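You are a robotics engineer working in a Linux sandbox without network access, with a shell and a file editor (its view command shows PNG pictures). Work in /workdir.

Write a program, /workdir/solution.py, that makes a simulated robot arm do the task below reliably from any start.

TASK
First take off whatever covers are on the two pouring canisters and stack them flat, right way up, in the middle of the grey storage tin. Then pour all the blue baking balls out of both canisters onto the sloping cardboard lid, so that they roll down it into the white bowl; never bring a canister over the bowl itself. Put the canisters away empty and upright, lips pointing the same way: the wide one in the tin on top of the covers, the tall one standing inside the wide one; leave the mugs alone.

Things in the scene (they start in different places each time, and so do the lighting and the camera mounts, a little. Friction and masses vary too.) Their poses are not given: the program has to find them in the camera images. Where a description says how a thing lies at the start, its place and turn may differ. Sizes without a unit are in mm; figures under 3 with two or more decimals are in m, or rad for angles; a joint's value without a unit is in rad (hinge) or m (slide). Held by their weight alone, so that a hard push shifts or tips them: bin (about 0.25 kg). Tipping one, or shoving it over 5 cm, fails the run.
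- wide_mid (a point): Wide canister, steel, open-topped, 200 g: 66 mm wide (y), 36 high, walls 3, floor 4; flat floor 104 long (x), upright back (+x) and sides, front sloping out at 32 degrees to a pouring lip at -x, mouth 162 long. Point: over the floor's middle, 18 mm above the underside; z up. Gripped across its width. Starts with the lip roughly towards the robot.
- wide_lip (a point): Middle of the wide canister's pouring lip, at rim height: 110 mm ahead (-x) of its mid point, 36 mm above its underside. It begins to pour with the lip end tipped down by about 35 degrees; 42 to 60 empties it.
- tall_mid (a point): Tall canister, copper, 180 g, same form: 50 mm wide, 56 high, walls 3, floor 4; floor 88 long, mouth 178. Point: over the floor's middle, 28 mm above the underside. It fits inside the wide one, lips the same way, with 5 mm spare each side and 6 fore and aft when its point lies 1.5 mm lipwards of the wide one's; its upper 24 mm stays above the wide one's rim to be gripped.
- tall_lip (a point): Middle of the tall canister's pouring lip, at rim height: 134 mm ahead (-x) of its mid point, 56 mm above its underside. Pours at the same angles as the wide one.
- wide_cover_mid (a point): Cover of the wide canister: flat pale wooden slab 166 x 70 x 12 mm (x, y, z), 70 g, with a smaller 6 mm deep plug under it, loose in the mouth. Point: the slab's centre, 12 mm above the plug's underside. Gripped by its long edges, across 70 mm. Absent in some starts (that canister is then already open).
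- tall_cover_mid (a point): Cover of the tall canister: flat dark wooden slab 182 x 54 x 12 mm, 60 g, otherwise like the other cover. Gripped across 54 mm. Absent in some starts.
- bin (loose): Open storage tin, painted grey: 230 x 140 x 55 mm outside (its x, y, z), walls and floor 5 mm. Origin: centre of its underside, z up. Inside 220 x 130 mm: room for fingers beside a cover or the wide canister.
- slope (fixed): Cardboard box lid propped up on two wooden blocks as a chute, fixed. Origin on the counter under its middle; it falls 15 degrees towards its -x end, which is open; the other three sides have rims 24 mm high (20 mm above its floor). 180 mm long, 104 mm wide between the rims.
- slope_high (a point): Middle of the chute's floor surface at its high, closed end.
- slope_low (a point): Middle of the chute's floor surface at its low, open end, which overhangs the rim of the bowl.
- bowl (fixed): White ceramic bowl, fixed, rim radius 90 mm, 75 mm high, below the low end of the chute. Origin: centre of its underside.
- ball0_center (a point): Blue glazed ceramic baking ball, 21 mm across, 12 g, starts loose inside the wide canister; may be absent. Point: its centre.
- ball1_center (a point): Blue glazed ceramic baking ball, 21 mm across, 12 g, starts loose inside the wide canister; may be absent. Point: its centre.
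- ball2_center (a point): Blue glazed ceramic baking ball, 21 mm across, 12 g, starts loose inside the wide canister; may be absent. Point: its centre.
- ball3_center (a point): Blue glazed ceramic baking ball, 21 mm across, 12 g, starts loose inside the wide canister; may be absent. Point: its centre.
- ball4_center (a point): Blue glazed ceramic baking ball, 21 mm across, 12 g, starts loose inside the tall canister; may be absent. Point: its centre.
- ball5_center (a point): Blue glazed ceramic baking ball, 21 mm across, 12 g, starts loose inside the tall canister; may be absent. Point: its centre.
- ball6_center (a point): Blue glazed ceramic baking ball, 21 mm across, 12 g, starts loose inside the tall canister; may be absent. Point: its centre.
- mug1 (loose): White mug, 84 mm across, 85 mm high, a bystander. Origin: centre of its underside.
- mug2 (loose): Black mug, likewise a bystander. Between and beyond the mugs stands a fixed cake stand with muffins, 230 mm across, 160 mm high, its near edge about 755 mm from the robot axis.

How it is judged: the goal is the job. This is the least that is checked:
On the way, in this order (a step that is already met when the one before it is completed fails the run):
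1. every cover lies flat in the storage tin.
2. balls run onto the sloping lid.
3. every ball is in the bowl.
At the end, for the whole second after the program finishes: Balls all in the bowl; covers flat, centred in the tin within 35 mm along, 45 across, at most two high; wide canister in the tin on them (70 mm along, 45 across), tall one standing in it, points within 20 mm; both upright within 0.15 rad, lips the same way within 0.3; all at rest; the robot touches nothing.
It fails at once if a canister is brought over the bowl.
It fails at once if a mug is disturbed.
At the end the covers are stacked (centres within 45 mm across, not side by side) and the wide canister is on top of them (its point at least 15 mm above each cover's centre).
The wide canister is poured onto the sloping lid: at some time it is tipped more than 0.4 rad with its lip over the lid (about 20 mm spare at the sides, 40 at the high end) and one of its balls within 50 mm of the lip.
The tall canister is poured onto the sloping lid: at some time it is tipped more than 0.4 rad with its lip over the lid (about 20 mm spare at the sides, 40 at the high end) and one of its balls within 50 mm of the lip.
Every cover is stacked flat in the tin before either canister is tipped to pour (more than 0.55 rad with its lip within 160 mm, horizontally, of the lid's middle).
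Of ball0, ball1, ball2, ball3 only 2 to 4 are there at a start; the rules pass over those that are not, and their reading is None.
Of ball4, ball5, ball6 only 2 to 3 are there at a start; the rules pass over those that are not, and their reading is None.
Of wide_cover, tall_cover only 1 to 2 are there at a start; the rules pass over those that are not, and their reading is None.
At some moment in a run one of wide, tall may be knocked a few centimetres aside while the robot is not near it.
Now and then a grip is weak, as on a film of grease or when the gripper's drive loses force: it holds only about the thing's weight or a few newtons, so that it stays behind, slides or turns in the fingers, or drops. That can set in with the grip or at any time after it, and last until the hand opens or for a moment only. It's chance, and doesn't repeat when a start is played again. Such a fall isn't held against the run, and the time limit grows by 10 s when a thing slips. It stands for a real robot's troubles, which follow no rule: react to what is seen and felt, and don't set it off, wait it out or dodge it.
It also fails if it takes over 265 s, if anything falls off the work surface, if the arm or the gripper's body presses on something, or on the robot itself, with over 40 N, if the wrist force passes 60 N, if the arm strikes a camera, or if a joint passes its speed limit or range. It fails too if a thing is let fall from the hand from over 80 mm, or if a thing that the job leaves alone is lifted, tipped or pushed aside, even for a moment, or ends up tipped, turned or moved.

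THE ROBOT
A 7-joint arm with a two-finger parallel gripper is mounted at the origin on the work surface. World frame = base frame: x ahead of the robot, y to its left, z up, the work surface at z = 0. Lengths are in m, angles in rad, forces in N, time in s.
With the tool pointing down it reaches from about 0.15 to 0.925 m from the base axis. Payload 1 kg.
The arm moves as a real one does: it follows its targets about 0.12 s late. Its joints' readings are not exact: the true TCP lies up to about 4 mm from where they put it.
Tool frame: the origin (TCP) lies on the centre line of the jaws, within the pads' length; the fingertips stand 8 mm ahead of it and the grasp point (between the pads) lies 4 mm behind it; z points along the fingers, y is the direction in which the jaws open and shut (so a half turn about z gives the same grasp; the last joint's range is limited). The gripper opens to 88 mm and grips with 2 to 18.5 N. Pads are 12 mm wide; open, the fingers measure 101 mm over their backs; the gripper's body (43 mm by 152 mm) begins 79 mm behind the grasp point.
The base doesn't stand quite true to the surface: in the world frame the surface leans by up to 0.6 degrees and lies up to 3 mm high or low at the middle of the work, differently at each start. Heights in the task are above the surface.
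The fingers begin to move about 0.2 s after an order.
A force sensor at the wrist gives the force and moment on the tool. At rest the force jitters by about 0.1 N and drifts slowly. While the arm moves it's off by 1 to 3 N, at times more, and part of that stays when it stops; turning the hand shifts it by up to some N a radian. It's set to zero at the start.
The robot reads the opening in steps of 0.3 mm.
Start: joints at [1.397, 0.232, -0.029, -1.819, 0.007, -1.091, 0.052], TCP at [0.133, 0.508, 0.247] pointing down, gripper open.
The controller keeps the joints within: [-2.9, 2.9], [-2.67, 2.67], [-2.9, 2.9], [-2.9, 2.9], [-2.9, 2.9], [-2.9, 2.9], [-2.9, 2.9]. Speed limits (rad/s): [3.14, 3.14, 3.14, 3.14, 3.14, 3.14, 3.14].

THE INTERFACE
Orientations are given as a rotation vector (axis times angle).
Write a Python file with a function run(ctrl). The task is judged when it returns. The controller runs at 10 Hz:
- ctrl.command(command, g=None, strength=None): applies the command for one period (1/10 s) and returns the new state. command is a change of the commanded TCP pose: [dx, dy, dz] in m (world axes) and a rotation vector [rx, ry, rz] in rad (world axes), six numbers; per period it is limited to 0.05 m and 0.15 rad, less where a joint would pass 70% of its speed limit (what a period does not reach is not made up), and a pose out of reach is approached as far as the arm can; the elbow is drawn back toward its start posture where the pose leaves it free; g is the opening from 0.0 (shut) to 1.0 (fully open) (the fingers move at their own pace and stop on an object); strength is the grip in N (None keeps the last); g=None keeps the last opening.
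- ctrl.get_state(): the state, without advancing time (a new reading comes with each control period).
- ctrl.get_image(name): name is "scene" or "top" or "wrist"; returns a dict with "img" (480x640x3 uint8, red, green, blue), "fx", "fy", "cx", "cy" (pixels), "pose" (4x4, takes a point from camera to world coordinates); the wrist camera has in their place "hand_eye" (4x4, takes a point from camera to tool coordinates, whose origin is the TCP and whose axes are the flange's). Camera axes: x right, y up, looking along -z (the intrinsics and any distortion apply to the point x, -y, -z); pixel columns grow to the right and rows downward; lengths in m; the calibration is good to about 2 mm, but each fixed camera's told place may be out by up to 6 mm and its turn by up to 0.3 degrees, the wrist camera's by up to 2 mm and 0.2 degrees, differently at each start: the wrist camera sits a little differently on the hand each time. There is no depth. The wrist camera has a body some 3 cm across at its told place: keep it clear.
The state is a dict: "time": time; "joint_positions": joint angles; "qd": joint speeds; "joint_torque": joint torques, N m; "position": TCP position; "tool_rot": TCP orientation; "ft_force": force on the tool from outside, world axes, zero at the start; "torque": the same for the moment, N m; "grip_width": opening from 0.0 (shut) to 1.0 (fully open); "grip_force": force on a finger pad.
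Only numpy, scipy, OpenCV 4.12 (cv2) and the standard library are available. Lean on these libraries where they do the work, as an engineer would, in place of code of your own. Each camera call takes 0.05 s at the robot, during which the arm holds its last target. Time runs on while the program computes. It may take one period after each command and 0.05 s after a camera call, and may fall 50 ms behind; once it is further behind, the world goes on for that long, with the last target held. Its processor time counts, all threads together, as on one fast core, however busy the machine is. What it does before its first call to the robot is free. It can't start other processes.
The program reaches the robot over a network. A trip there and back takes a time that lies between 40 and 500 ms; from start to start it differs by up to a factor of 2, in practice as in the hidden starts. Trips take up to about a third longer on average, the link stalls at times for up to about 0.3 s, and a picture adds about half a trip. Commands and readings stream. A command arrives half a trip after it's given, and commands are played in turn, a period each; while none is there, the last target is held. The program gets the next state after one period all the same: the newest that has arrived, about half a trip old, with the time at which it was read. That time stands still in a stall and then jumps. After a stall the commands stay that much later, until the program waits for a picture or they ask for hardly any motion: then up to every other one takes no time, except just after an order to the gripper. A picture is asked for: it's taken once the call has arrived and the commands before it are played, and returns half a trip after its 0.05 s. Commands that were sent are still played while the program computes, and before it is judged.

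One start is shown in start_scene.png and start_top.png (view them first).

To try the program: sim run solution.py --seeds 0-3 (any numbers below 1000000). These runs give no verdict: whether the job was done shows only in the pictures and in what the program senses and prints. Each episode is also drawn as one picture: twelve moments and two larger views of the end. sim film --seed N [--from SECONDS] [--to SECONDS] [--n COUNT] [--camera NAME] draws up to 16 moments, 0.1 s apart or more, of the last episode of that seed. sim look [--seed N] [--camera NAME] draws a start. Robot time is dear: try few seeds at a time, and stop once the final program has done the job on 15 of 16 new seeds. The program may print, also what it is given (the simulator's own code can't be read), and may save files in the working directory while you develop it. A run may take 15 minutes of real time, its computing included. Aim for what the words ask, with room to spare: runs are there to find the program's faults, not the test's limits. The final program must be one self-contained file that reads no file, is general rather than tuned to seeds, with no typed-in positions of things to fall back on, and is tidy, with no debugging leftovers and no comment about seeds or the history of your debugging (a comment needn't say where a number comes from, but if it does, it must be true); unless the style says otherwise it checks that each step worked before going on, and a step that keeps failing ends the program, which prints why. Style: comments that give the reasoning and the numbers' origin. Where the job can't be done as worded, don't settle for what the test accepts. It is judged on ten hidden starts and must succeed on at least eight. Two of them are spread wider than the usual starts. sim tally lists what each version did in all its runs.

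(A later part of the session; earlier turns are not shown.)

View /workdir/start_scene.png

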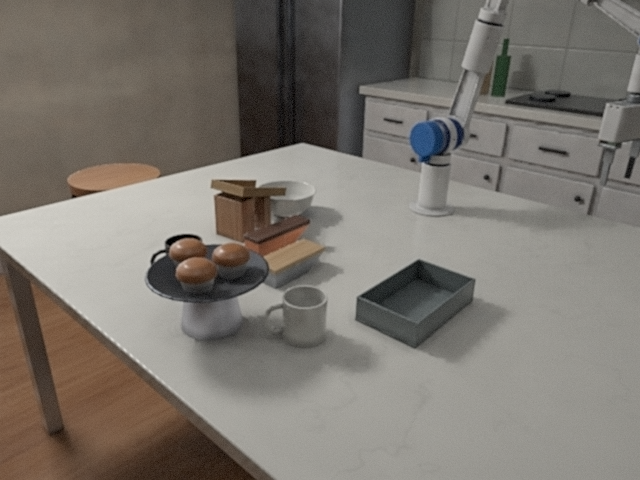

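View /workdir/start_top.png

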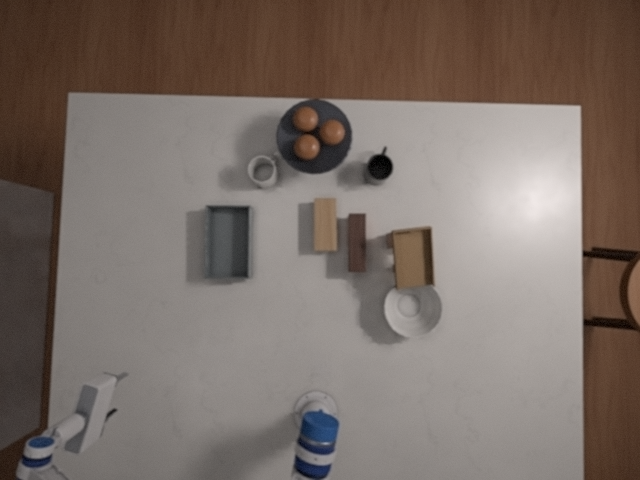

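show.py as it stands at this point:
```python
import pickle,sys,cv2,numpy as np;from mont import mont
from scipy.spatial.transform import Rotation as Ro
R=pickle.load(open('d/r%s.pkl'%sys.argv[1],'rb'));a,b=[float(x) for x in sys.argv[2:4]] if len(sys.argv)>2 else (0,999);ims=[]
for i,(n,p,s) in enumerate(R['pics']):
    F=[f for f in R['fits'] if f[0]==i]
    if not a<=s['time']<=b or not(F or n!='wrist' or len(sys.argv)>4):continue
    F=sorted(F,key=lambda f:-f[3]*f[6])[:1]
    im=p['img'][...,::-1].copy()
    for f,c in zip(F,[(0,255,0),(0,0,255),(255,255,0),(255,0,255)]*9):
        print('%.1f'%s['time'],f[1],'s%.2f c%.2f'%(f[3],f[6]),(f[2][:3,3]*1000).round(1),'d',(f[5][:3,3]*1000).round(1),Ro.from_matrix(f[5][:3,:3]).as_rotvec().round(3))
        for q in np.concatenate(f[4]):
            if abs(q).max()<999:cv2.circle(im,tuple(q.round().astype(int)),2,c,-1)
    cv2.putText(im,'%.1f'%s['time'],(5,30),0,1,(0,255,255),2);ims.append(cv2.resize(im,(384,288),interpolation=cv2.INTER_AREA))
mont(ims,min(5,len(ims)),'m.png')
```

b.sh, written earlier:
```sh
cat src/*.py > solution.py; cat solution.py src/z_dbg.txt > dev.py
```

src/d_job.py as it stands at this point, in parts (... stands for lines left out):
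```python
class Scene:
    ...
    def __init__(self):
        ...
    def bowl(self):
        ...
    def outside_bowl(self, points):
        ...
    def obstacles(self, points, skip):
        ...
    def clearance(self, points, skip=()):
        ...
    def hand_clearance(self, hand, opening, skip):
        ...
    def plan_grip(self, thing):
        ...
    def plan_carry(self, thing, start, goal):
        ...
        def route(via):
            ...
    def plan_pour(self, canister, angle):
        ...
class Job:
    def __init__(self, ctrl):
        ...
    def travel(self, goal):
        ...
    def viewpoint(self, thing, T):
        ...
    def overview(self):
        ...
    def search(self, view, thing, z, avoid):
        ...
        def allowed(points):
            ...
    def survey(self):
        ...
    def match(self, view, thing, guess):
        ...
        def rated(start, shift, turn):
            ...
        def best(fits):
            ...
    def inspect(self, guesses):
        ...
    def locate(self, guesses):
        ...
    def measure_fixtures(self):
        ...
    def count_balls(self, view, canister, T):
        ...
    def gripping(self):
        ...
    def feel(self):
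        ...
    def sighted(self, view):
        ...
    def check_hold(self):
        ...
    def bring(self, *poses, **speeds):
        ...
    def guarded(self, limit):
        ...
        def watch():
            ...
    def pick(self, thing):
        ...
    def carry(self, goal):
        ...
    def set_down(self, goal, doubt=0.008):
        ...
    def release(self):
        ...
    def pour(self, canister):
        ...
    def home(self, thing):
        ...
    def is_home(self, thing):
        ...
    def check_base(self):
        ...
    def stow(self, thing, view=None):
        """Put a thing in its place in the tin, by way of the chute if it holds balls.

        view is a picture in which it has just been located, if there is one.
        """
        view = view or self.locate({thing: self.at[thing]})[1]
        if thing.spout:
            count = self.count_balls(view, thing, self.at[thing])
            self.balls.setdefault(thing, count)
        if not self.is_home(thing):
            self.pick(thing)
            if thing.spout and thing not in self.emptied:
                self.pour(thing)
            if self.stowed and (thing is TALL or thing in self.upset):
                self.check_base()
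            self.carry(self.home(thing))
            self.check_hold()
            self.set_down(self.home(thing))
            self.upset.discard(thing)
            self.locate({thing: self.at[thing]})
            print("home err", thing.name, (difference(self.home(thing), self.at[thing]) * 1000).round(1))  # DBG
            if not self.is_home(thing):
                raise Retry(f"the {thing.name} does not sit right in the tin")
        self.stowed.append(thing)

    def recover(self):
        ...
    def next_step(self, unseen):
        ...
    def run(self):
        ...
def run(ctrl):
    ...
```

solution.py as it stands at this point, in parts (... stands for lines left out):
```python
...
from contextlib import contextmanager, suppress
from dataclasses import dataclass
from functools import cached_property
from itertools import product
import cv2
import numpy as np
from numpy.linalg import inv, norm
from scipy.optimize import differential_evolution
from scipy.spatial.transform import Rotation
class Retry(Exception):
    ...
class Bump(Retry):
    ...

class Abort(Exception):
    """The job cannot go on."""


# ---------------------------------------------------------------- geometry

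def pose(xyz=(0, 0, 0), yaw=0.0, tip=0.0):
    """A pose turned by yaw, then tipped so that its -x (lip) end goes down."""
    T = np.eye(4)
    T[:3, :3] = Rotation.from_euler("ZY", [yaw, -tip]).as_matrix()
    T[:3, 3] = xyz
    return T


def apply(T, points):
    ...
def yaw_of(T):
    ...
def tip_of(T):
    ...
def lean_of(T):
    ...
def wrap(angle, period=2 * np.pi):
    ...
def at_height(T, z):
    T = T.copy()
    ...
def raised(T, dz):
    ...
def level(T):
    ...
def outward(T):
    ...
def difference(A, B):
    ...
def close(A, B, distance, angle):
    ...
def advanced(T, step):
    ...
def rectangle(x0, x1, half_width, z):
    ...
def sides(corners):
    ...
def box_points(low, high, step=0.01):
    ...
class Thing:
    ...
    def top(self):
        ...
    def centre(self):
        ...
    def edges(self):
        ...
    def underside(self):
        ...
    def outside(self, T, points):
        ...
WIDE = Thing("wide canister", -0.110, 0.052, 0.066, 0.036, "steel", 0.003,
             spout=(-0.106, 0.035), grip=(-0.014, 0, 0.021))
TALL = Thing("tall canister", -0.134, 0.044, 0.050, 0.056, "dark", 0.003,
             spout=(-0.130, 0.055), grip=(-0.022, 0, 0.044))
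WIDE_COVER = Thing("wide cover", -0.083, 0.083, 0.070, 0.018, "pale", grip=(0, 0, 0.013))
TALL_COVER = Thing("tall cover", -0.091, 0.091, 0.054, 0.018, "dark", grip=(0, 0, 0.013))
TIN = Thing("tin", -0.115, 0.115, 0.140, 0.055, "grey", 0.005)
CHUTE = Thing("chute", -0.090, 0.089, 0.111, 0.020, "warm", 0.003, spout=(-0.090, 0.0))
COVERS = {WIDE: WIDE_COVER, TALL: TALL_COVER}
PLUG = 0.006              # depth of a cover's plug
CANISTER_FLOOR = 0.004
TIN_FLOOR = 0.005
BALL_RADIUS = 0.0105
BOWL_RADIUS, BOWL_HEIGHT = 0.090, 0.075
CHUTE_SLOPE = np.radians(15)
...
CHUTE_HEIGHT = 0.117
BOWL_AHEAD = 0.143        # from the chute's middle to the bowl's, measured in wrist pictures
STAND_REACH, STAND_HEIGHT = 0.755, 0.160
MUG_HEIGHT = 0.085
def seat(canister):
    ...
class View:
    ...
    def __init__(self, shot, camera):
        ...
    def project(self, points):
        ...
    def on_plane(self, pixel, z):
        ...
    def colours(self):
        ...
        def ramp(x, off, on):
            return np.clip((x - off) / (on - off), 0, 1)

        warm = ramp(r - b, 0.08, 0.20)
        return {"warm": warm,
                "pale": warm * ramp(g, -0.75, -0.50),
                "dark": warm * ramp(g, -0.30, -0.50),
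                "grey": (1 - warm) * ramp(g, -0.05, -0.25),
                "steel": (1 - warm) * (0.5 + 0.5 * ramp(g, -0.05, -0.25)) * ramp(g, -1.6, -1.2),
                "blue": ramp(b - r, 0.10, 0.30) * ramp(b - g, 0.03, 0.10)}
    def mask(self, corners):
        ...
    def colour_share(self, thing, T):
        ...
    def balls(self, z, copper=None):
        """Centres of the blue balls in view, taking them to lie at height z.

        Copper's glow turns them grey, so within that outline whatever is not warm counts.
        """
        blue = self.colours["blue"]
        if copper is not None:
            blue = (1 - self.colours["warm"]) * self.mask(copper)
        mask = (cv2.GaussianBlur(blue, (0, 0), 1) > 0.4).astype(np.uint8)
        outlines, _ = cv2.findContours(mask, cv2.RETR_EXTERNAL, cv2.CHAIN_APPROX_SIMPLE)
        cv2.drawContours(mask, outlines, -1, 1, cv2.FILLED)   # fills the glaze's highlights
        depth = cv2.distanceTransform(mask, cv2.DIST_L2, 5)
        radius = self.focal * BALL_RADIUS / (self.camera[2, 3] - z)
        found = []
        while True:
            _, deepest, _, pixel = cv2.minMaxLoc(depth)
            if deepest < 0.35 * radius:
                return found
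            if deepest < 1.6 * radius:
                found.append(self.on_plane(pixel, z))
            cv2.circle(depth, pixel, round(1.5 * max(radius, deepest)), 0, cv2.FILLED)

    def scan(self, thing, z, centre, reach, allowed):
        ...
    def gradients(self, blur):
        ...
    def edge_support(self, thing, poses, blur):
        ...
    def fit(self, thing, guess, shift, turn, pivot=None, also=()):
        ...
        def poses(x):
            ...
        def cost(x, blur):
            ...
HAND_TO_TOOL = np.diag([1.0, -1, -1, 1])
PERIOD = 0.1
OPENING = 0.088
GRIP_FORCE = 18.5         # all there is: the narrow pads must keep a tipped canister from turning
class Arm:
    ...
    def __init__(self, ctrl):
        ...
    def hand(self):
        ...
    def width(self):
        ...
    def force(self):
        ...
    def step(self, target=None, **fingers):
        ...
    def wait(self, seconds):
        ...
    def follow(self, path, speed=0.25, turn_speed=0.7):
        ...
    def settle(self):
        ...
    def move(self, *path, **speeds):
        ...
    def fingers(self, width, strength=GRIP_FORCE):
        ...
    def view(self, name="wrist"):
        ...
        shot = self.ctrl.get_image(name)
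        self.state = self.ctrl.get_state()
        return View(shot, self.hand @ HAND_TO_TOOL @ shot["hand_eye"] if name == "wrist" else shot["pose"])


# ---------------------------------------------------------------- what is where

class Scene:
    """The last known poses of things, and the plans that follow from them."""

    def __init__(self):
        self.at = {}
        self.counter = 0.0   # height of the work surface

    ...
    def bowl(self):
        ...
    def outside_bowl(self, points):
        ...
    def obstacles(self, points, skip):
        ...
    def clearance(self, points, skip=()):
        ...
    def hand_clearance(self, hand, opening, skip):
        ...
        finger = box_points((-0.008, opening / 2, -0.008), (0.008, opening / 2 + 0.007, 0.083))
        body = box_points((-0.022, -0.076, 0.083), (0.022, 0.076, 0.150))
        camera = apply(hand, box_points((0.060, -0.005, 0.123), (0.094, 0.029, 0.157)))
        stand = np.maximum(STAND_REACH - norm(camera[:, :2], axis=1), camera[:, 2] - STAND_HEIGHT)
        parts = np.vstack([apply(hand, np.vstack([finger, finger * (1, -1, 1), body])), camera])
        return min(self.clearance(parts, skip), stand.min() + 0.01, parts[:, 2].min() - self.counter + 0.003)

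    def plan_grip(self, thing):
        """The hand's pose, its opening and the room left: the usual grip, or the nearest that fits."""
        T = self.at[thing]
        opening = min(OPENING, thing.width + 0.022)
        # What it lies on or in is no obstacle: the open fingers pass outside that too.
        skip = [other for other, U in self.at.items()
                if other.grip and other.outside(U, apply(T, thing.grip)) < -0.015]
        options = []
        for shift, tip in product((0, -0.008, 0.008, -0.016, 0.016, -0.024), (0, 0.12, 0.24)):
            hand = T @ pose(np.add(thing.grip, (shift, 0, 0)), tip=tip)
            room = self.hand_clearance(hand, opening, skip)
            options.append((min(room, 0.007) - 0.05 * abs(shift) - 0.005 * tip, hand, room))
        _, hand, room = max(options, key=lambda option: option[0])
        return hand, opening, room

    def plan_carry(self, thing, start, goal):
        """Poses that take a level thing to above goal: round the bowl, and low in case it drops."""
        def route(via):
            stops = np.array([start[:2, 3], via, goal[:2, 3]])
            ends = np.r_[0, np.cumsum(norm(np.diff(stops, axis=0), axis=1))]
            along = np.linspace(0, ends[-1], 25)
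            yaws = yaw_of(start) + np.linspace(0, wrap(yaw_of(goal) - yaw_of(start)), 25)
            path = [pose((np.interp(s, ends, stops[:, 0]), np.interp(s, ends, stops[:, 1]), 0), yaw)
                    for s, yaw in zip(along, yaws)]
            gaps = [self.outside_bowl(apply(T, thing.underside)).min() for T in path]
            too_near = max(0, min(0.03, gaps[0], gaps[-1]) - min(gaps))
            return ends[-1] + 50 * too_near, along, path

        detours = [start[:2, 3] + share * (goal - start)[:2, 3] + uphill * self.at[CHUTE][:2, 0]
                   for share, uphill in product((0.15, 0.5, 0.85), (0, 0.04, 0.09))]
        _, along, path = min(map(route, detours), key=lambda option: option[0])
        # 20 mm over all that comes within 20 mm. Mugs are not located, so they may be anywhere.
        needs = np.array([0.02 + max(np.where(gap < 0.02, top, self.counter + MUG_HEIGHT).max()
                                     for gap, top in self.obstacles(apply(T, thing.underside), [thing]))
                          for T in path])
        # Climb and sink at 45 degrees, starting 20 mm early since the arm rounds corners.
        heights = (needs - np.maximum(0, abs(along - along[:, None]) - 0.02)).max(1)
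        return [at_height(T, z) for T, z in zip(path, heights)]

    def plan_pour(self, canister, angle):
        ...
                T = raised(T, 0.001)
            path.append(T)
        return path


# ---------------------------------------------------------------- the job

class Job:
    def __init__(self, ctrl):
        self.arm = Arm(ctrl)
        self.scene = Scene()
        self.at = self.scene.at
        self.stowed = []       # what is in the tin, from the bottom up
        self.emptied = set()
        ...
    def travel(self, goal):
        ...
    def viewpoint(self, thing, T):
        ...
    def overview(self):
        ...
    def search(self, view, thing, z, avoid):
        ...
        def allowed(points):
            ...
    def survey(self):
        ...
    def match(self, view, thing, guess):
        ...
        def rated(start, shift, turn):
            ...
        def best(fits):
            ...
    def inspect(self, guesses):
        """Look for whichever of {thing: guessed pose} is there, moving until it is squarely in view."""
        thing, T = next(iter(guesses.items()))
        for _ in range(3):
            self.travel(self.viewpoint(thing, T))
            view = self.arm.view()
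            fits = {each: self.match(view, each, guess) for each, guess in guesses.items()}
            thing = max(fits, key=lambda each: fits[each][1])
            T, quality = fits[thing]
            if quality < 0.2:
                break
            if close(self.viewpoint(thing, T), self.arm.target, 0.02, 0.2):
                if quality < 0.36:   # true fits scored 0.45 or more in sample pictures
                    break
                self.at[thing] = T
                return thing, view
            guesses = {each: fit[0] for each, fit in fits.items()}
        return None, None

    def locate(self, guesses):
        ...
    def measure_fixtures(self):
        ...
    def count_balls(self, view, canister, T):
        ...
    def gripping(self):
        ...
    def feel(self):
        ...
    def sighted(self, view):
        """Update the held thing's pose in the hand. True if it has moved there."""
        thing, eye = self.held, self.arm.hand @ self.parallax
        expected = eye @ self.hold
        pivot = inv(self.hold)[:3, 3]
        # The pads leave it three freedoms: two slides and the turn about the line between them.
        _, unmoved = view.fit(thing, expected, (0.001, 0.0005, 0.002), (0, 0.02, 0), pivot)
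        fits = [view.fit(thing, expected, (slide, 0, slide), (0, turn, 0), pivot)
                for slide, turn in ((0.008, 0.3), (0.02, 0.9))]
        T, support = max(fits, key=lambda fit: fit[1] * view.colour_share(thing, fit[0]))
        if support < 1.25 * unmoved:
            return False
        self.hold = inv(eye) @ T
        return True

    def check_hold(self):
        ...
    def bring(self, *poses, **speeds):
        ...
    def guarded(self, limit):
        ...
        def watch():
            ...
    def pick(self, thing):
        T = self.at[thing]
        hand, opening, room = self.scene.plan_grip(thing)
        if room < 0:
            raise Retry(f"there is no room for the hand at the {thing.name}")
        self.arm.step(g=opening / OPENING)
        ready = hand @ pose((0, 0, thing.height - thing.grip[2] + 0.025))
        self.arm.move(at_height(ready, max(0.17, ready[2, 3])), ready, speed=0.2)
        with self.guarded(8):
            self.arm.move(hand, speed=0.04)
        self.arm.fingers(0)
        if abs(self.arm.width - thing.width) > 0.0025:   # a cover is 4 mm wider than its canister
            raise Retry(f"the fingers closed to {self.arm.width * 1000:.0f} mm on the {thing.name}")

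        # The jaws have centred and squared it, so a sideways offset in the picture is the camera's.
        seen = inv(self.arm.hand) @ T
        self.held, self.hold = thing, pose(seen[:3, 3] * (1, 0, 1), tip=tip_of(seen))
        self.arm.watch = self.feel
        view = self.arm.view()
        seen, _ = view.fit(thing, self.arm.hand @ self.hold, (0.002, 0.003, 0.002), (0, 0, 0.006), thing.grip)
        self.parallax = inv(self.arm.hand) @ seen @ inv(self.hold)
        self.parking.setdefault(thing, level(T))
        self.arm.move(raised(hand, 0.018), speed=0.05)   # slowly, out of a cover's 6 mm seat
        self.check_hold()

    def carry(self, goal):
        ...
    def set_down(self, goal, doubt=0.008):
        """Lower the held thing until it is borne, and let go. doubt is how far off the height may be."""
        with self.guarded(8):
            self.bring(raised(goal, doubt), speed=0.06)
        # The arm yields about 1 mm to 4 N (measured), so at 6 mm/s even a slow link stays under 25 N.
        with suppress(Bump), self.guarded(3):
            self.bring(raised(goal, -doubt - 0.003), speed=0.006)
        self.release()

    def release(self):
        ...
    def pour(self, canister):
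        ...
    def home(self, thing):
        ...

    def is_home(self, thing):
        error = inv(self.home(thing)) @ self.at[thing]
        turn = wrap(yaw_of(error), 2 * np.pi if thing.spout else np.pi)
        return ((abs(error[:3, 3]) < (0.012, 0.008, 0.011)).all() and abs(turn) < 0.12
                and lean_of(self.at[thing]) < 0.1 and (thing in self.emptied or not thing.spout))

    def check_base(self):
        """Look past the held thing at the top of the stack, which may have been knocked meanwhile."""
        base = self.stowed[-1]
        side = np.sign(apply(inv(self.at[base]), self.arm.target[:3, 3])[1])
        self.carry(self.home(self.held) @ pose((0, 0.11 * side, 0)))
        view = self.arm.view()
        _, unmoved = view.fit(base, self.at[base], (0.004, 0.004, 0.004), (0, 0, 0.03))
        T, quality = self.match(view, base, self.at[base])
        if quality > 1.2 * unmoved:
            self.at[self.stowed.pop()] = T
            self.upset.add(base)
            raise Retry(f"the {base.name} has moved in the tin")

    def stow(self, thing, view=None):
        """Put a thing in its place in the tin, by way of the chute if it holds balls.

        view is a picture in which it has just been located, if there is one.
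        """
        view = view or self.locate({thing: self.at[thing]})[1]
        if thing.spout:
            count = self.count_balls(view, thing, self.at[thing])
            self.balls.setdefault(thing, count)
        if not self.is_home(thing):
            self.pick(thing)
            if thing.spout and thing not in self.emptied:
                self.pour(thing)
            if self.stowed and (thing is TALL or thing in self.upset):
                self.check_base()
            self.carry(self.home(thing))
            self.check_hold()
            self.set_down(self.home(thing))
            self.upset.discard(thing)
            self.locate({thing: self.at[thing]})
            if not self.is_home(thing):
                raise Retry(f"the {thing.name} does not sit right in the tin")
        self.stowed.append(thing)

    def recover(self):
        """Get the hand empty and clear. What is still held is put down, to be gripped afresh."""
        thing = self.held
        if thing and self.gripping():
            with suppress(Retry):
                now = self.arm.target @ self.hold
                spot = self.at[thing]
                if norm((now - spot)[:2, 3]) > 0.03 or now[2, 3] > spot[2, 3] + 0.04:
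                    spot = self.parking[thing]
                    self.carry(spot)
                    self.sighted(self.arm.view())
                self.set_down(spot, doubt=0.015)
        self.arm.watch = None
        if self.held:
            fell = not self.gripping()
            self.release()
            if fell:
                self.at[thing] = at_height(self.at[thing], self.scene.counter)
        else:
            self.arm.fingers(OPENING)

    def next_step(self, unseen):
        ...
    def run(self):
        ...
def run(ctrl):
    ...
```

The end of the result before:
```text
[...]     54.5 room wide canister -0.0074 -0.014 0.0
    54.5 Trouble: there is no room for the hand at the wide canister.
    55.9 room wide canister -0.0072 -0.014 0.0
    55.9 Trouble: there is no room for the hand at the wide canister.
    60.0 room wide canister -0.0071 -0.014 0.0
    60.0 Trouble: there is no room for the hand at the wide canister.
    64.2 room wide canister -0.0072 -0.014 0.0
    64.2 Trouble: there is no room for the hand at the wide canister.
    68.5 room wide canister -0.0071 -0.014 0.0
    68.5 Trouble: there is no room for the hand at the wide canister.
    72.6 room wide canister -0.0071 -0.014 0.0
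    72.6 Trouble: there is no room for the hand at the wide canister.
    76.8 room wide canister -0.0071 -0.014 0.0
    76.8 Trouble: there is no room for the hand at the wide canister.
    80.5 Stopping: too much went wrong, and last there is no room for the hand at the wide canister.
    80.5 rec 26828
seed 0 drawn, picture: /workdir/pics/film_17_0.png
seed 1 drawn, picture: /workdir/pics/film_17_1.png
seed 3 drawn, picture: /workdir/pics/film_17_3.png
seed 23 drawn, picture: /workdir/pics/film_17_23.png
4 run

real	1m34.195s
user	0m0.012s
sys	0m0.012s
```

```bash
cd /workdir; python3 show.py 26828 0 57 | head -3;cp m.png m2.png; python3 show.py 21275 | awk 'NR<5 || $1>50'
```

View /workdir/pics/film_17_1.png

View /workdir/pics/film_17_0.png

View /workdir/m2.png

```text
4.0 tin s0.68 c1.00 [611.9 305.7 -12.3] d [ -0.7  -1.9 -12.3] [0.    0.    0.021]
5.8 tin s0.67 c1.00 [612.2 307.2 -11.5] d [-0.1  1.6  0.8] [ 0.  0. -0.]
9.2 chute s0.63 c0.93 [ 569.4 -165.8  118.9] d [5.2 5.2 0.5] [-0.     0.     0.057]
4.1 tin s0.62 c0.99 [584.6 409.9  -9. ] d [-3.1  1.8 -9. ] [ 0.     0.    -0.036]
5.9 tin s0.65 c0.99 [584.5 408.7  -8.5] d [ 0.3 -1.3  0.5] [0. 0. 0.]
9.2 chute s0.63 c0.94 [ 592.1 -178.5  116. ] d [10.9  3.6 -4. ] [0.   0.   0.02]
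11.3 chute s0.56 c0.93 [ 590.2 -178.8  113.4] d [-2.7  0.  -3. ] [ 0.     0.    -0.002]
51.3 tall cover s0.62 c0.96 [589.6 409.3  31.2] d [2.1 0.3 5.8] [0.    0.    0.005]
54.0 wide canister s0.50 c0.98 [529.8 107.3  -2.7] d [-9.2  0.7 -2.9] [0.    0.    0.016]
56.1 wide canister s0.64 c0.96 [5.335e+02 1.057e+02 4.000e-01] d [ 3.3 -2.3  3.1] [ 0.     0.    -0.003]
61.0 wide canister s0.38 c0.97 [534.  104.1  -1.6] d [ 0.2 -1.7 -1.9] [-0.     0.     0.003]
62.5 wide canister s0.38 c0.97 [534.8 104.1  14.4] d [ 0.8  0.  -2. ] [-0.    -0.008  0.   ]
65.8 wide canister s0.42 c0.96 [ 735.1 -152.3  172.4] d [ 3.3  0.  -2.3] [ 0.    -0.012  0.   ]
71.3 wide canister s0.38 c0.99 [ 724.1 -154.5  210.5] d [-0.  -0.1 -1.8] [-0.     0.004 -0.   ]
75.0 wide canister s0.41 c0.98 [ 734.9 -152.5  171.9] d [ 2.8  0.  -2.3] [ 0.    -0.003  0.   ]
78.8 wide canister s0.41 c0.97 [611.2 401.2 104. ] d [ 3.2 -0.   0.6] [ 0.    -0.108 -0.   ]
86.6 wide canister s0.85 c0.98 [612.3 403.2  46.7] d [ 2.6  0.3 -1.5] [0.    0.    0.001]
89.7 tall canister s0.57 c0.89 [600.9 -56.5   1.6] d [ 0.4 -0.2  1.7] [0.    0.    0.007]
94.4 tall canister s0.48 c0.91 [601.1 -57.1   2.9] d [ 0.2 -0.4  1.4] [-0.    -0.    -0.006]
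95.9 tall canister s0.50 c0.90 [600.6 -56.9  20.6] d [-0.3  0.  -0.1] [-0.     0.003  0.   ]
98.7 tall canister s0.58 c0.85 [ 754.9 -147.   178.3] d [-0.3 -0.   0.4] [-0.    -0.001  0.   ]
105.2 tall canister s0.52 c0.90 [ 751.1 -148.   212.8] d [-4.5  0.  -4.8] [ 0.     0.107 -0.   ]
108.9 tall canister s0.58 c0.95 [ 751.5 -148.   174.5] d [-3.9  0.  -4. ] [0.    0.084 0.   ]
112.4 wide canister s0.75 c0.97 [613.3 401.6  49.4] d [ 1.5 -1.2  2.7] [ 0.     0.    -0.004]
114.6 tall canister s0.55 c0.95 [611.1 403.1 107.2] d [0.3 0.  0.6] [-0.    -0.009 -0.   ]
122.7 tall canister s0.81 c0.95 [612.2 403.2  49.4] d [ 0.2 -1.   0.2] [ 0.     0.    -0.006]
```

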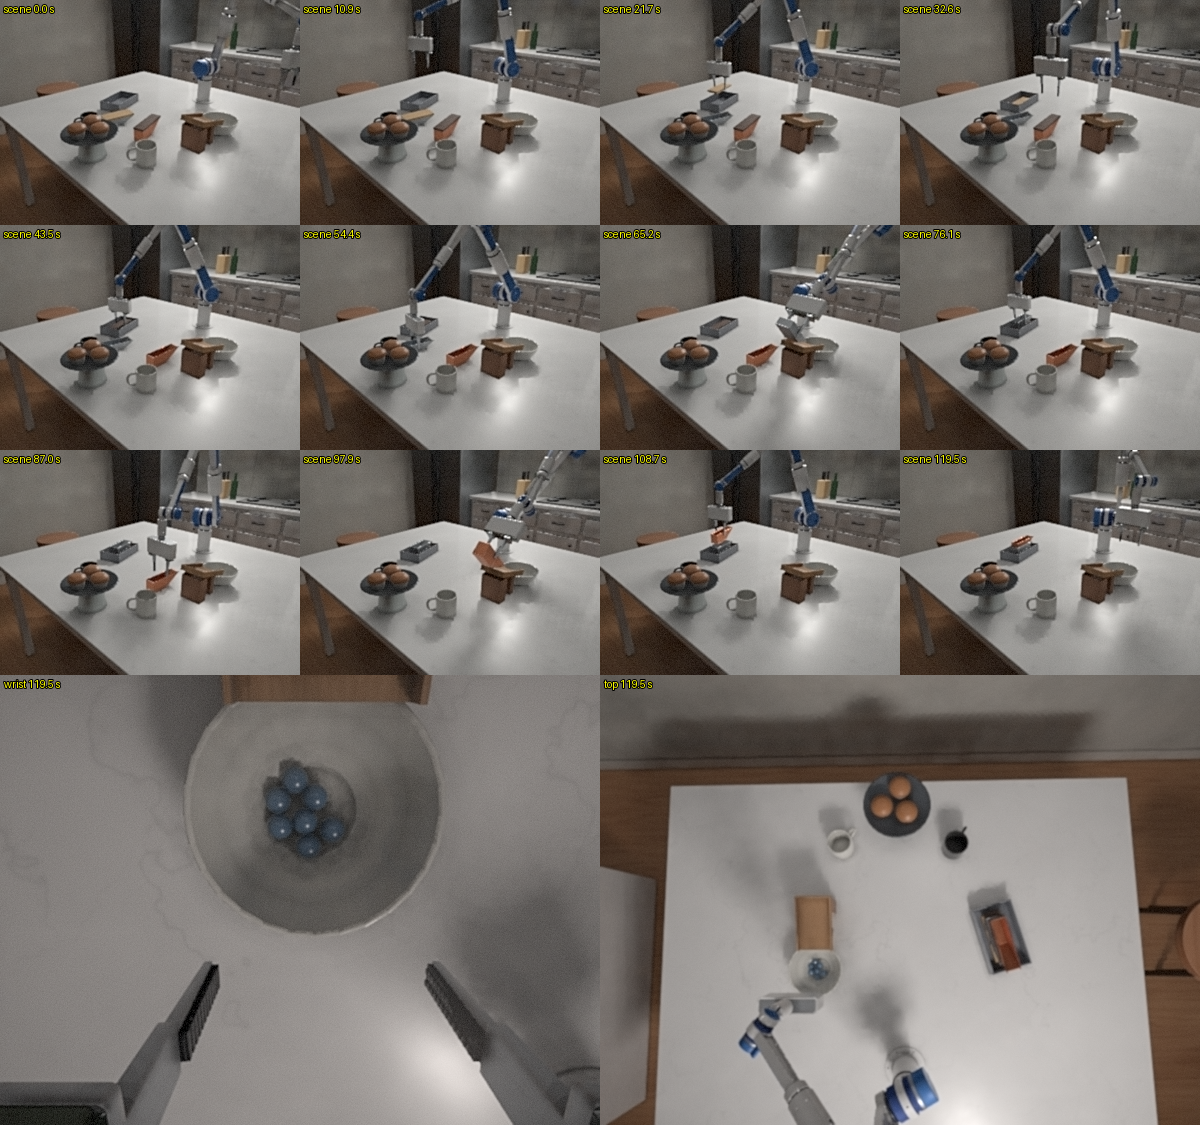

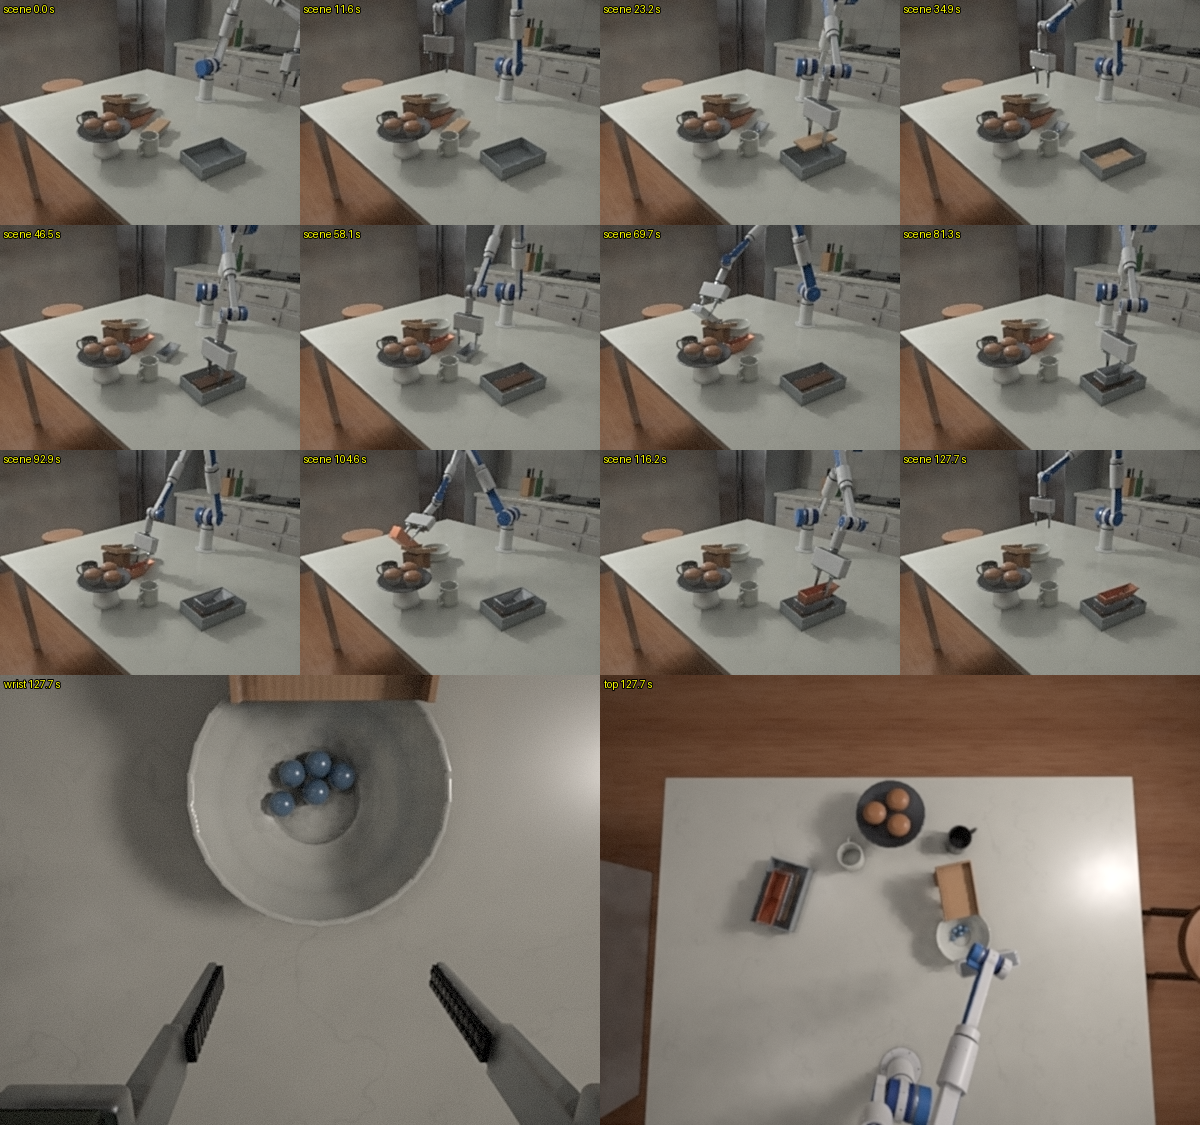

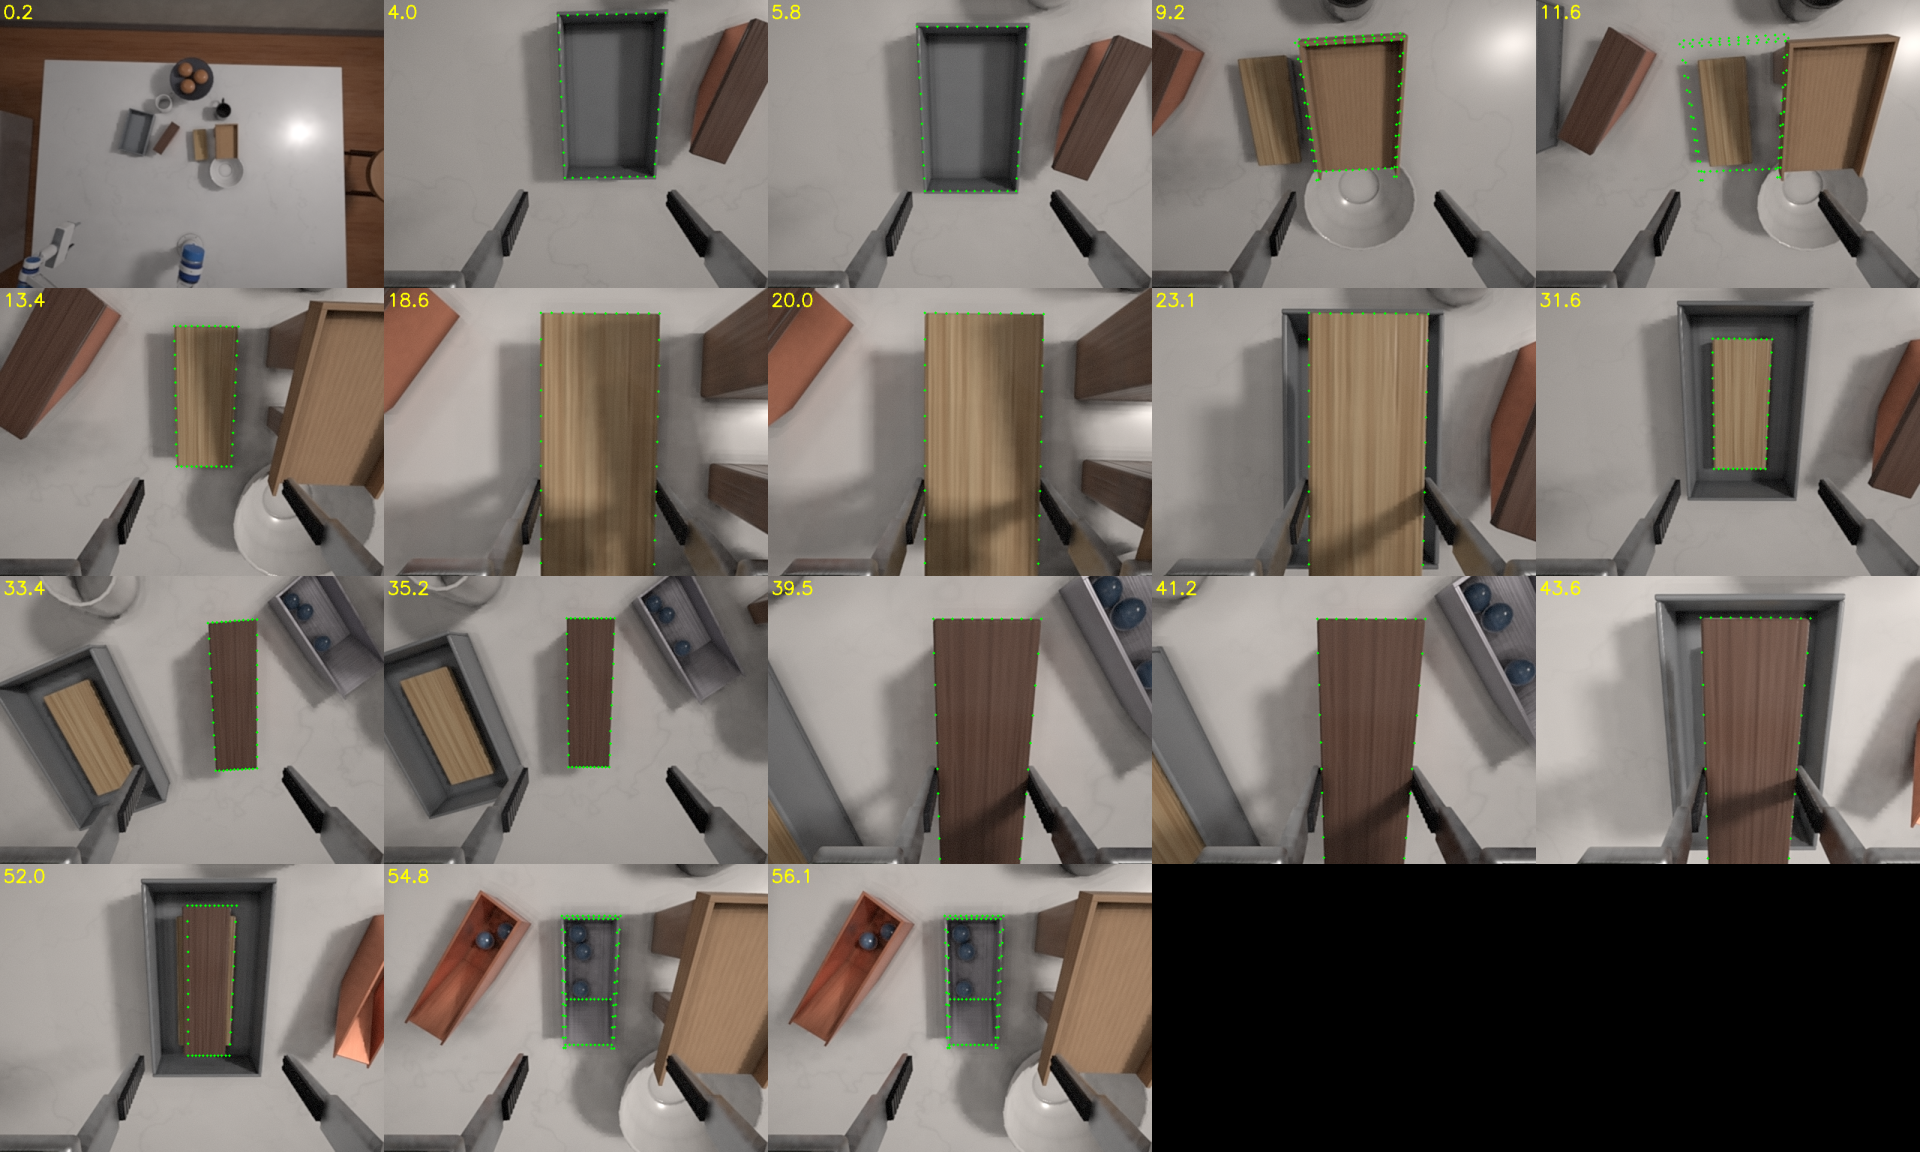

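```bash
cd /workdir; cat > ed.py <<'E'
class F:
    def __init__(s,n): s.n='/workdir/src/'+n; s.s=open(s.n).read()
    def r(s,a,b):
        assert s.s.count(a)==1,(s.s.count(a),a); s.s=s.s.replace(a,b); open(s.n,'w').write(s.s)
    def cut(s,a,b,new):
        i=s.s.index(a); j=s.s.index(b,i); s.s=s.s[:i]+new+s.s[j:]; open(s.n,'w').write(s.s)
A,B,C,D=map(F,('a_geom.py','b_vis.py','c_arm.py','d_job.py'))
E
python3 - <<'E'
from ed import *
B.r('ramp(b - r, 0.10, 0.30) * ramp(b - g, 0.03, 0.10)','ramp(b - r, 0.10, 0.60) * ramp(b - g, 0.03, 0.10)')
B.cut("        blue = self.colours[","    def scan",'''        blue = self.colours["blue"]
        if copper is not None:
            blue = (1 - self.colours["warm"]) * self.mask(copper)
        # Balls that touch merge in hue, but each is brightest towards its middle.
        radius = self.focal * BALL_RADIUS / (self.camera[2, 3] - z)
        glow = blue * (self.rgb[..., 2] if copper is None else 1)
        blobs = cv2.GaussianBlur(glow, (0, 0), 0.45 * radius) - cv2.GaussianBlur(glow, (0, 0), 0.9 * radius)
        peaks = (blobs == cv2.dilate(blobs, np.ones((3, 3)))) & (blobs > 0)
        rows, cols = np.nonzero(peaks & (cv2.GaussianBlur(blue, (0, 0), 0.45 * radius) > 0.25))
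        found = []
        for pixel in np.c_[cols, rows][np.argsort(-blobs[rows, cols])]:
            if all(norm(pixel - other) > 1.25 * radius for other in found):
                found.append(pixel)
        return [self.on_plane(pixel, z) for pixel in found]

''')
D.cut("    def plan_grip","    def plan_carry",'''    def plan_grip(self, thing, T):
        """The hand's pose, its opening and the room left: the usual grip, or the nearest that fits.

        A canister must be held near its centre of mass. A cover is light and lies loose, so it
        may be taken well off its middle, or with the hand leaning sideways.
        """
        # What it lies on or in is no obstacle: the open fingers pass outside that too.
        skip = [thing] + [other for other, U in self.at.items()
                          if other.grip and other.outside(U, apply(T, thing.grip)) < -0.005]
        shifts, leans = (0, -0.006, 0.006), (0,)
        if not thing.spout:
            shifts, leans = (0, -0.015, 0.015, -0.03, 0.03), (0, -0.1, 0.1, -0.2, 0.2)
        options = sorted(product(shifts, (0, 0.2), leans, (0.022, 0.013)),
                         key=lambda o: 5 * abs(o[0]) + o[1] + 2 * abs(o[2]) - 10 * o[3])
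        best = None
        for shift, tip, lean, spare in options:
            hand = T @ pose(np.add(thing.grip, (shift, 0, 0)), tip=tip, roll=lean)
            opening = min(OPENING, thing.width + spare)
            room = self.hand_clearance(hand, opening, skip)
            if best is None or room > best[2] + 0.001:
                best = hand, opening, room
            if best[2] > ROOM:
                break
        return best

    def plan_pull(self, canister):
        """Where to pinch a hemmed-in canister's side wall, and the least slide that makes room.

        The fingertips go 9 mm below the rim, which is above the balls. The slide is never
        towards the back, where the mugs are. Returns None if there is no such plan.
        """
        T = self.at[canister]
        pinches = [pose((canister.grip[0], side * (canister.width - canister.wall) / 2, canister.height - 0.001))
                   for side in (-1, 1)]
        pinch = max(pinches, key=lambda P: self.hand_clearance(T @ P, PINCH_OPENING, [canister]))
        gap = min(0.01, self.clearance(apply(T, canister.underside), [canister]))
        for distance, angle in product((0.01, 0.02, 0.03, 0.04), np.radians((90, -90, 135, -135, 180))):
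            goal = T @ pose((distance * np.cos(angle), distance * np.sin(angle), 0))
            if (self.clearance(apply(goal, canister.underside), [canister]) >= gap
                    and self.hand_clearance(goal @ pose(canister.grip), canister.width + 0.018, [canister]) > ROOM + 0.002
                    and all(self.hand_clearance(U @ pinch, PINCH_OPENING, [canister]) > 0.002 for U in (T, goal))):
                return pinch, goal
        return None

''')
D.r('''class Scene:''','''ROOM = 0.005            # kept round the hand: the wrist camera's error and then some
PINCH_OPENING = 0.022   # for a 3 mm wall


class Scene:''')
A.r('''def pose(xyz=(0, 0, 0), yaw=0.0, tip=0.0):
    """A pose turned by yaw, then tipped so that its -x (lip) end goes down."""''','''def pose(xyz=(0, 0, 0), yaw=0.0, tip=0.0, roll=0.0):
    """A pose turned by yaw, then tipped so that its -x (lip) end goes down, then rolled."""''')
A.r('"ZY", [yaw, -tip]','"ZYX", [yaw, -tip, roll]')
D.cut("    def pick","        if abs(self.arm.width - thing.width) > 0.0025",'''    def reach(self, hand, opening, depth):
        """Bring the open fingers to a grip that lies depth below the top of what is gripped."""
        self.arm.step(g=opening / OPENING)
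        ready = hand @ pose((0, 0, depth + 0.025))
        self.arm.move(at_height(ready, max(0.17, ready[2, 3])), ready, speed=0.2)
        with self.guarded(8):
            self.arm.move(hand, speed=0.03)

    def pull_clear(self, canister, pinch, goal):
        print(f"Pulling the {canister.name} clear of its neighbour.")
        self.reach(self.at[canister] @ pinch, PINCH_OPENING, 0)
        self.arm.fingers(0, strength=10)
        with self.guarded(10):
            self.arm.move(goal @ pinch, speed=0.03)
        self.arm.fingers(PINCH_OPENING)
        self.arm.follow([raised(self.arm.target, 0.03)], speed=0.1)
        self.arm.step(g=1.0)
        self.locate({canister: goal})

    def pick(self, thing):
        hand, opening, room = self.scene.plan_grip(thing, self.at[thing])
        on_counter = self.at[thing][2, 3] < self.scene.counter + 0.015 and lean_of(self.at[thing]) < 0.1
        if room < ROOM and thing.spout and on_counter and (pull := self.scene.plan_pull(thing)):
            self.pull_clear(thing, *pull)
            hand, opening, room = self.scene.plan_grip(thing, self.at[thing])
        T = self.at[thing]
        if room < 0.008 or not close(T @ pose(thing.grip), hand, .001, .01): print("room", thing.name, round(room, 4), difference(T @ pose(thing.grip), hand).round(3))  # DBG
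        if room < -0.002:
            raise Retry(f"there is no room for the hand at the {thing.name}")
        self.reach(hand, opening, thing.height - thing.grip[2])
        self.arm.fingers(0)
''')
D.r('''            self.upset.discard(thing)
            self.locate({thing: self.at[thing]})
''','''            self.upset.discard(thing)
            self.confirm(thing)
''')
D.cut("    def check_base","    def stow",'''    def still_there(self, view, thing, T):
        """Whether a picture bears out pose T about as well as any other; and the pose it shows."""
        near, support = view.fit(thing, T, (0.004, 0.004, 0.005), (0, 0, 0.025))
        anywhere, quality = self.match(view, thing, T)
        print("still", thing.name, round(support, 2), round(quality, 2), (difference(T, near) * 1000).round(1)[[0, 1, 2, 5]])  # DBG
        return (True, near) if support > max(FIT_QUALITY, 0.83 * quality) else (False, anywhere)

    def confirm(self, thing):
        """Look at a thing that was just let go.

        If it has stayed put, jaws and touch have told its place better than the camera can,
        except lengthwise.
        """
        left = self.at[thing]
        self.travel(self.viewpoint(thing, left))
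        there, seen = self.still_there(self.arm.view(), thing, left)
        self.at[thing] = left @ pose(((inv(left) @ seen)[0, 3], 0, 0))
        if not (there and self.is_home(thing)):
            raise Retry(f"the {thing.name} does not sit right in the tin")

    def check_base(self):
        """Look past the held thing at the top of the stack, which may have been knocked meanwhile."""
        base = self.stowed[-1]
        side = np.sign(apply(inv(self.at[base]), self.arm.target[:3, 3])[1])
        self.carry(self.home(self.held) @ pose((0, 0.11 * side, 0)))
        if not self.still_there(self.arm.view(), base, self.at[base])[0]:
            self.upset.add(self.stowed.pop())
            raise Retry(f"the {base.name} has moved in the tin")

''')
D.cut('            print("home err"',"        self.stowed.append",'')
D.r("quality < 0.36:   # true fits scored 0.45 or more in sample pictures","quality < FIT_QUALITY:")
D.r("class Job:","FIT_QUALITY = 0.36   # true fits scored 0.45 or more in sample pictures\n\n\nclass Job:")
D.r('''        self.release()

    def release''','''        print("touch", self.held.name, round(1000 * ((self.arm.hand @ self.hold) - goal)[2, 3], 1))  # DBG
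        self.release()

    def release''')
D.r('''        if support < 1.25 * unmoved:''','''        if support > 1.12 * unmoved: print("sight", thing.name, round(unmoved, 2), round(support, 2), (difference(expected @ pose(pivot), T @ pose(pivot))[:3] * 1000).round(1), round(tip_of(inv(expected) @ T), 2))  # DBG
        if support < 1.25 * unmoved:''')
E
sh b.sh; cat > t6.py <<'E'
exec(open('solution.py').read())
import pickle,glob,time
def V(n,i,s):
    H=pose(s['position']);H[:3,:3]=Rotation.from_rotvec(s['tool_rot']).as_matrix();return View(i,H@i['hand_eye'] if n=='wrist' else i['pose'])
TH={t.name:t for t in (WIDE,TALL,WIDE_COVER,TALL_COVER,TIN,CHUTE)}
if __name__=='__main__':
  for r in ('21275','48527','63089','26828'):
    R=pickle.load(open(f'd/r{r}.pkl','rb'));print(r,len(V(*R['pics'][-1]).balls(.02)))
    o=[];c=[]
    for i,p in enumerate(R['pics']):
        F=sorted([f for f in R['fits'] if f[0]==i],key=lambda f:-f[3]*f[6])
        if F and 'canister' in F[0][1]: o.append(F[0][1][0]+str(Job.count_balls(None,V(*p),TH[F[0][1]],F[0][2])))
        if F and 'tall' in F[0][1]:
            v=V(*p);m=v.mask(apply(F[0][2],TH[F[0][1]].top))>0;l=np.log(v.rgb);c.append(F[0][1][5:8]+'%.2f'%np.median((l[...,0]-l[...,1])[m]))
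    print(*o);print(*c)
  for f in sorted(glob.glob('d/q*')):
    for n,i,s,(k,T) in pickle.load(open(f,'rb'))[0][2:]:
        if k in 'tw':
            th=TALL if k=='t' else WIDE;v=V(n,i,s);F,_=v.fit(th,at_height(T@pose(-th.centre),0),(.02,.02,.006),(0,0,.15));print(k,Job.count_balls(None,v,th,F),end='; ')
E
python3 t6.py;  sim run dev.py --seeds 23,40-42
```

```text
21275 5
w2 w2 w2 w2 w2 w0 w0 w0 w0 t3 t3 t3 t3 t0 t0 w0 t0 t0
cov0.23 cov0.24 cov0.24 cov0.23 cov0.22 can0.45 can0.49 can0.48 can0.49 can0.52 can0.53 can0.48 can0.46
48527 7
w4 w4 w4 w4 w0 w0 w0 w0 t3 t3 t3 t3 t3 t0 t0 w0 t0 t0
cov0.15 cov0.16 cov0.16 cov0.17 cov0.18 can0.37 can0.33 can0.41 can0.41 can0.41 can0.43 can0.44 can0.44 can0.41
63089 6
t3 t2 w4 w4 w4 w4 w0 w0 w0 w0 t2 t2 t2 t2 t0 t0 w0 t0 t0
can0.42 can0.43 can0.43 can0.46 can0.46 can0.47 can0.50 can0.49 can0.51 can0.47
26828 4
w3 w3 w3 w3 w3 w3 w3
cov0.24 cov0.24 cov0.25 cov0.25 cov0.24 cov0.24
w 4; t 0; t 2; t 0; w 3; t 2; w 2; t 0; w 3; t 0; seed 23: ran (128.58 s, 11.9 s of it while the program computed)
  peaks (forces smoothed over 0.04 s; joint_speed as a share of its limit): {'wrist_N': 8.18, 'joint_speed': 0.35}
  printed:
    13.1 room wide cover 0.0098 [ 0.     0.     0.    -0.199 -0.017  0.   ]
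    27.6 touch wide cover 3.6
    30.4 still wide cover 0.8 0.8 [-0.9  2.1  4.3  0.1]
    47.1 touch tall cover 1.5
    50.0 still tall cover 0.56 0.57 [ 2.4 -2.1  4.9 -1.3]
    52.5 Pulling the wide canister clear of its neighbour.
    88.0 touch wide canister -0.2
    90.9 still wide canister 0.83 0.83 [-0.8  0.   2.3  3.2]
    114.8 still wide canister 0.74 0.74 [ 2.5 -0.3  3.   6.8]
    120.9 touch tall canister 2.2
    123.9 still tall canister 0.8 0.81 [ 0.4  0.1 -0.7  0.9]
    126.9 balls dict_values([np.int64(3), np.int64(2)]) 5
    126.9 rec 26828
seed 40: ran (106.92 s, 11.53 s of it while the program computed)
  peaks (forces smoothed over 0.04 s; joint_speed as a share of its limit): {'wrist_N': 8.19, 'joint_speed': 0.25}
  printed:
    26.9 touch wide cover 0.7
    29.8 still wide cover 0.85 0.85 [1.1 2.4 1.9 0.3]
    36.5 room wide canister 0.0059 [0. 0. 0. 0. 0. 0.]
    64.8 touch wide canister -1.0
    67.7 still wide canister 0.79 0.79 [ 0.4  3.1  2.9 -3. ]
    89.0 sight tall canister 0.4 0.45 [-0.2 -0.  -0. ] -0.06
    92.5 still wide canister 0.73 0.74 [0.2 3.5 2.4 2.3]
    99.0 touch tall canister 3.2
    101.8 still tall canister 0.77 0.72 [-0.7  3.6 -0.8 -5.8]
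    105.3 balls dict_values([np.int64(3), np.int64(3)]) 6
    105.3 rec 2275
seed 41: ran (128.17 s, 10.54 s of it while the program computed)
  peaks (forces smoothed over 0.04 s; joint_speed as a share of its limit): {'wrist_N': 8.03, 'joint_speed': 0.31}
  printed:
    29.6 touch wide cover -3.8
    32.5 still wide cover 0.83 0.83 [0.4 0.7 3.  6.7]
    48.6 touch tall cover 0.7
    51.5 still tall cover 0.66 0.66 [-2.  -1.9  4.9 -0.2]
    83.4 touch wide canister 0.9
    86.3 still wide canister 0.89 0.89 [-0.9 -0.3  1.8 -4.4]
    113.0 still wide canister 0.74 0.74 [ 1.9  0.7  2.5 -6.4]
    119.7 touch tall canister -0.5
    122.5 still tall canister 0.85 0.85 [-0.6  0.   0.4 -0.4]
    126.5 balls dict_values([np.int64(2), np.int64(3)]) 5
    126.5 rec 8273
seed 42: ran (121.38 s, 10.55 s of it while the program computed)
  peaks (forces smoothed over 0.04 s; joint_speed as a share of its limit): {'wrist_N': 12.36, 'joint_speed': 0.29}
  printed:
    25.3 touch wide cover 1.5
    28.3 still wide cover 0.82 0.82 [-0.7  1.9  3.1  4.3]
    43.9 touch tall cover 0.5
    46.8 still tall cover 0.59 0.59 [-2.1  0.5 -0.1  0.4]
    79.2 touch wide canister 0.1
    82.0 still wide canister 0.82 0.82 [-1.6  0.7  2.3 -3.7]
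    107.1 still wide canister 0.74 0.74 [1.8 1.2 3.3 3.8]
    113.9 touch tall canister -1.0
    116.7 still tall canister 0.7 0.81 [ -0.5   2.3   2.2 -19.1]
    119.7 balls dict_values([np.int64(2), np.int64(2)]) 4
    119.7 rec 54421
seed 23 drawn, picture: /workdir/pics/film_21_23.png
seed 40 drawn, picture: /workdir/pics/film_21_40.png
seed 41 drawn, picture: /workdir/pics/film_21_41.png
seed 42 drawn, picture: /workdir/pics/film_21_42.png
4 run
```

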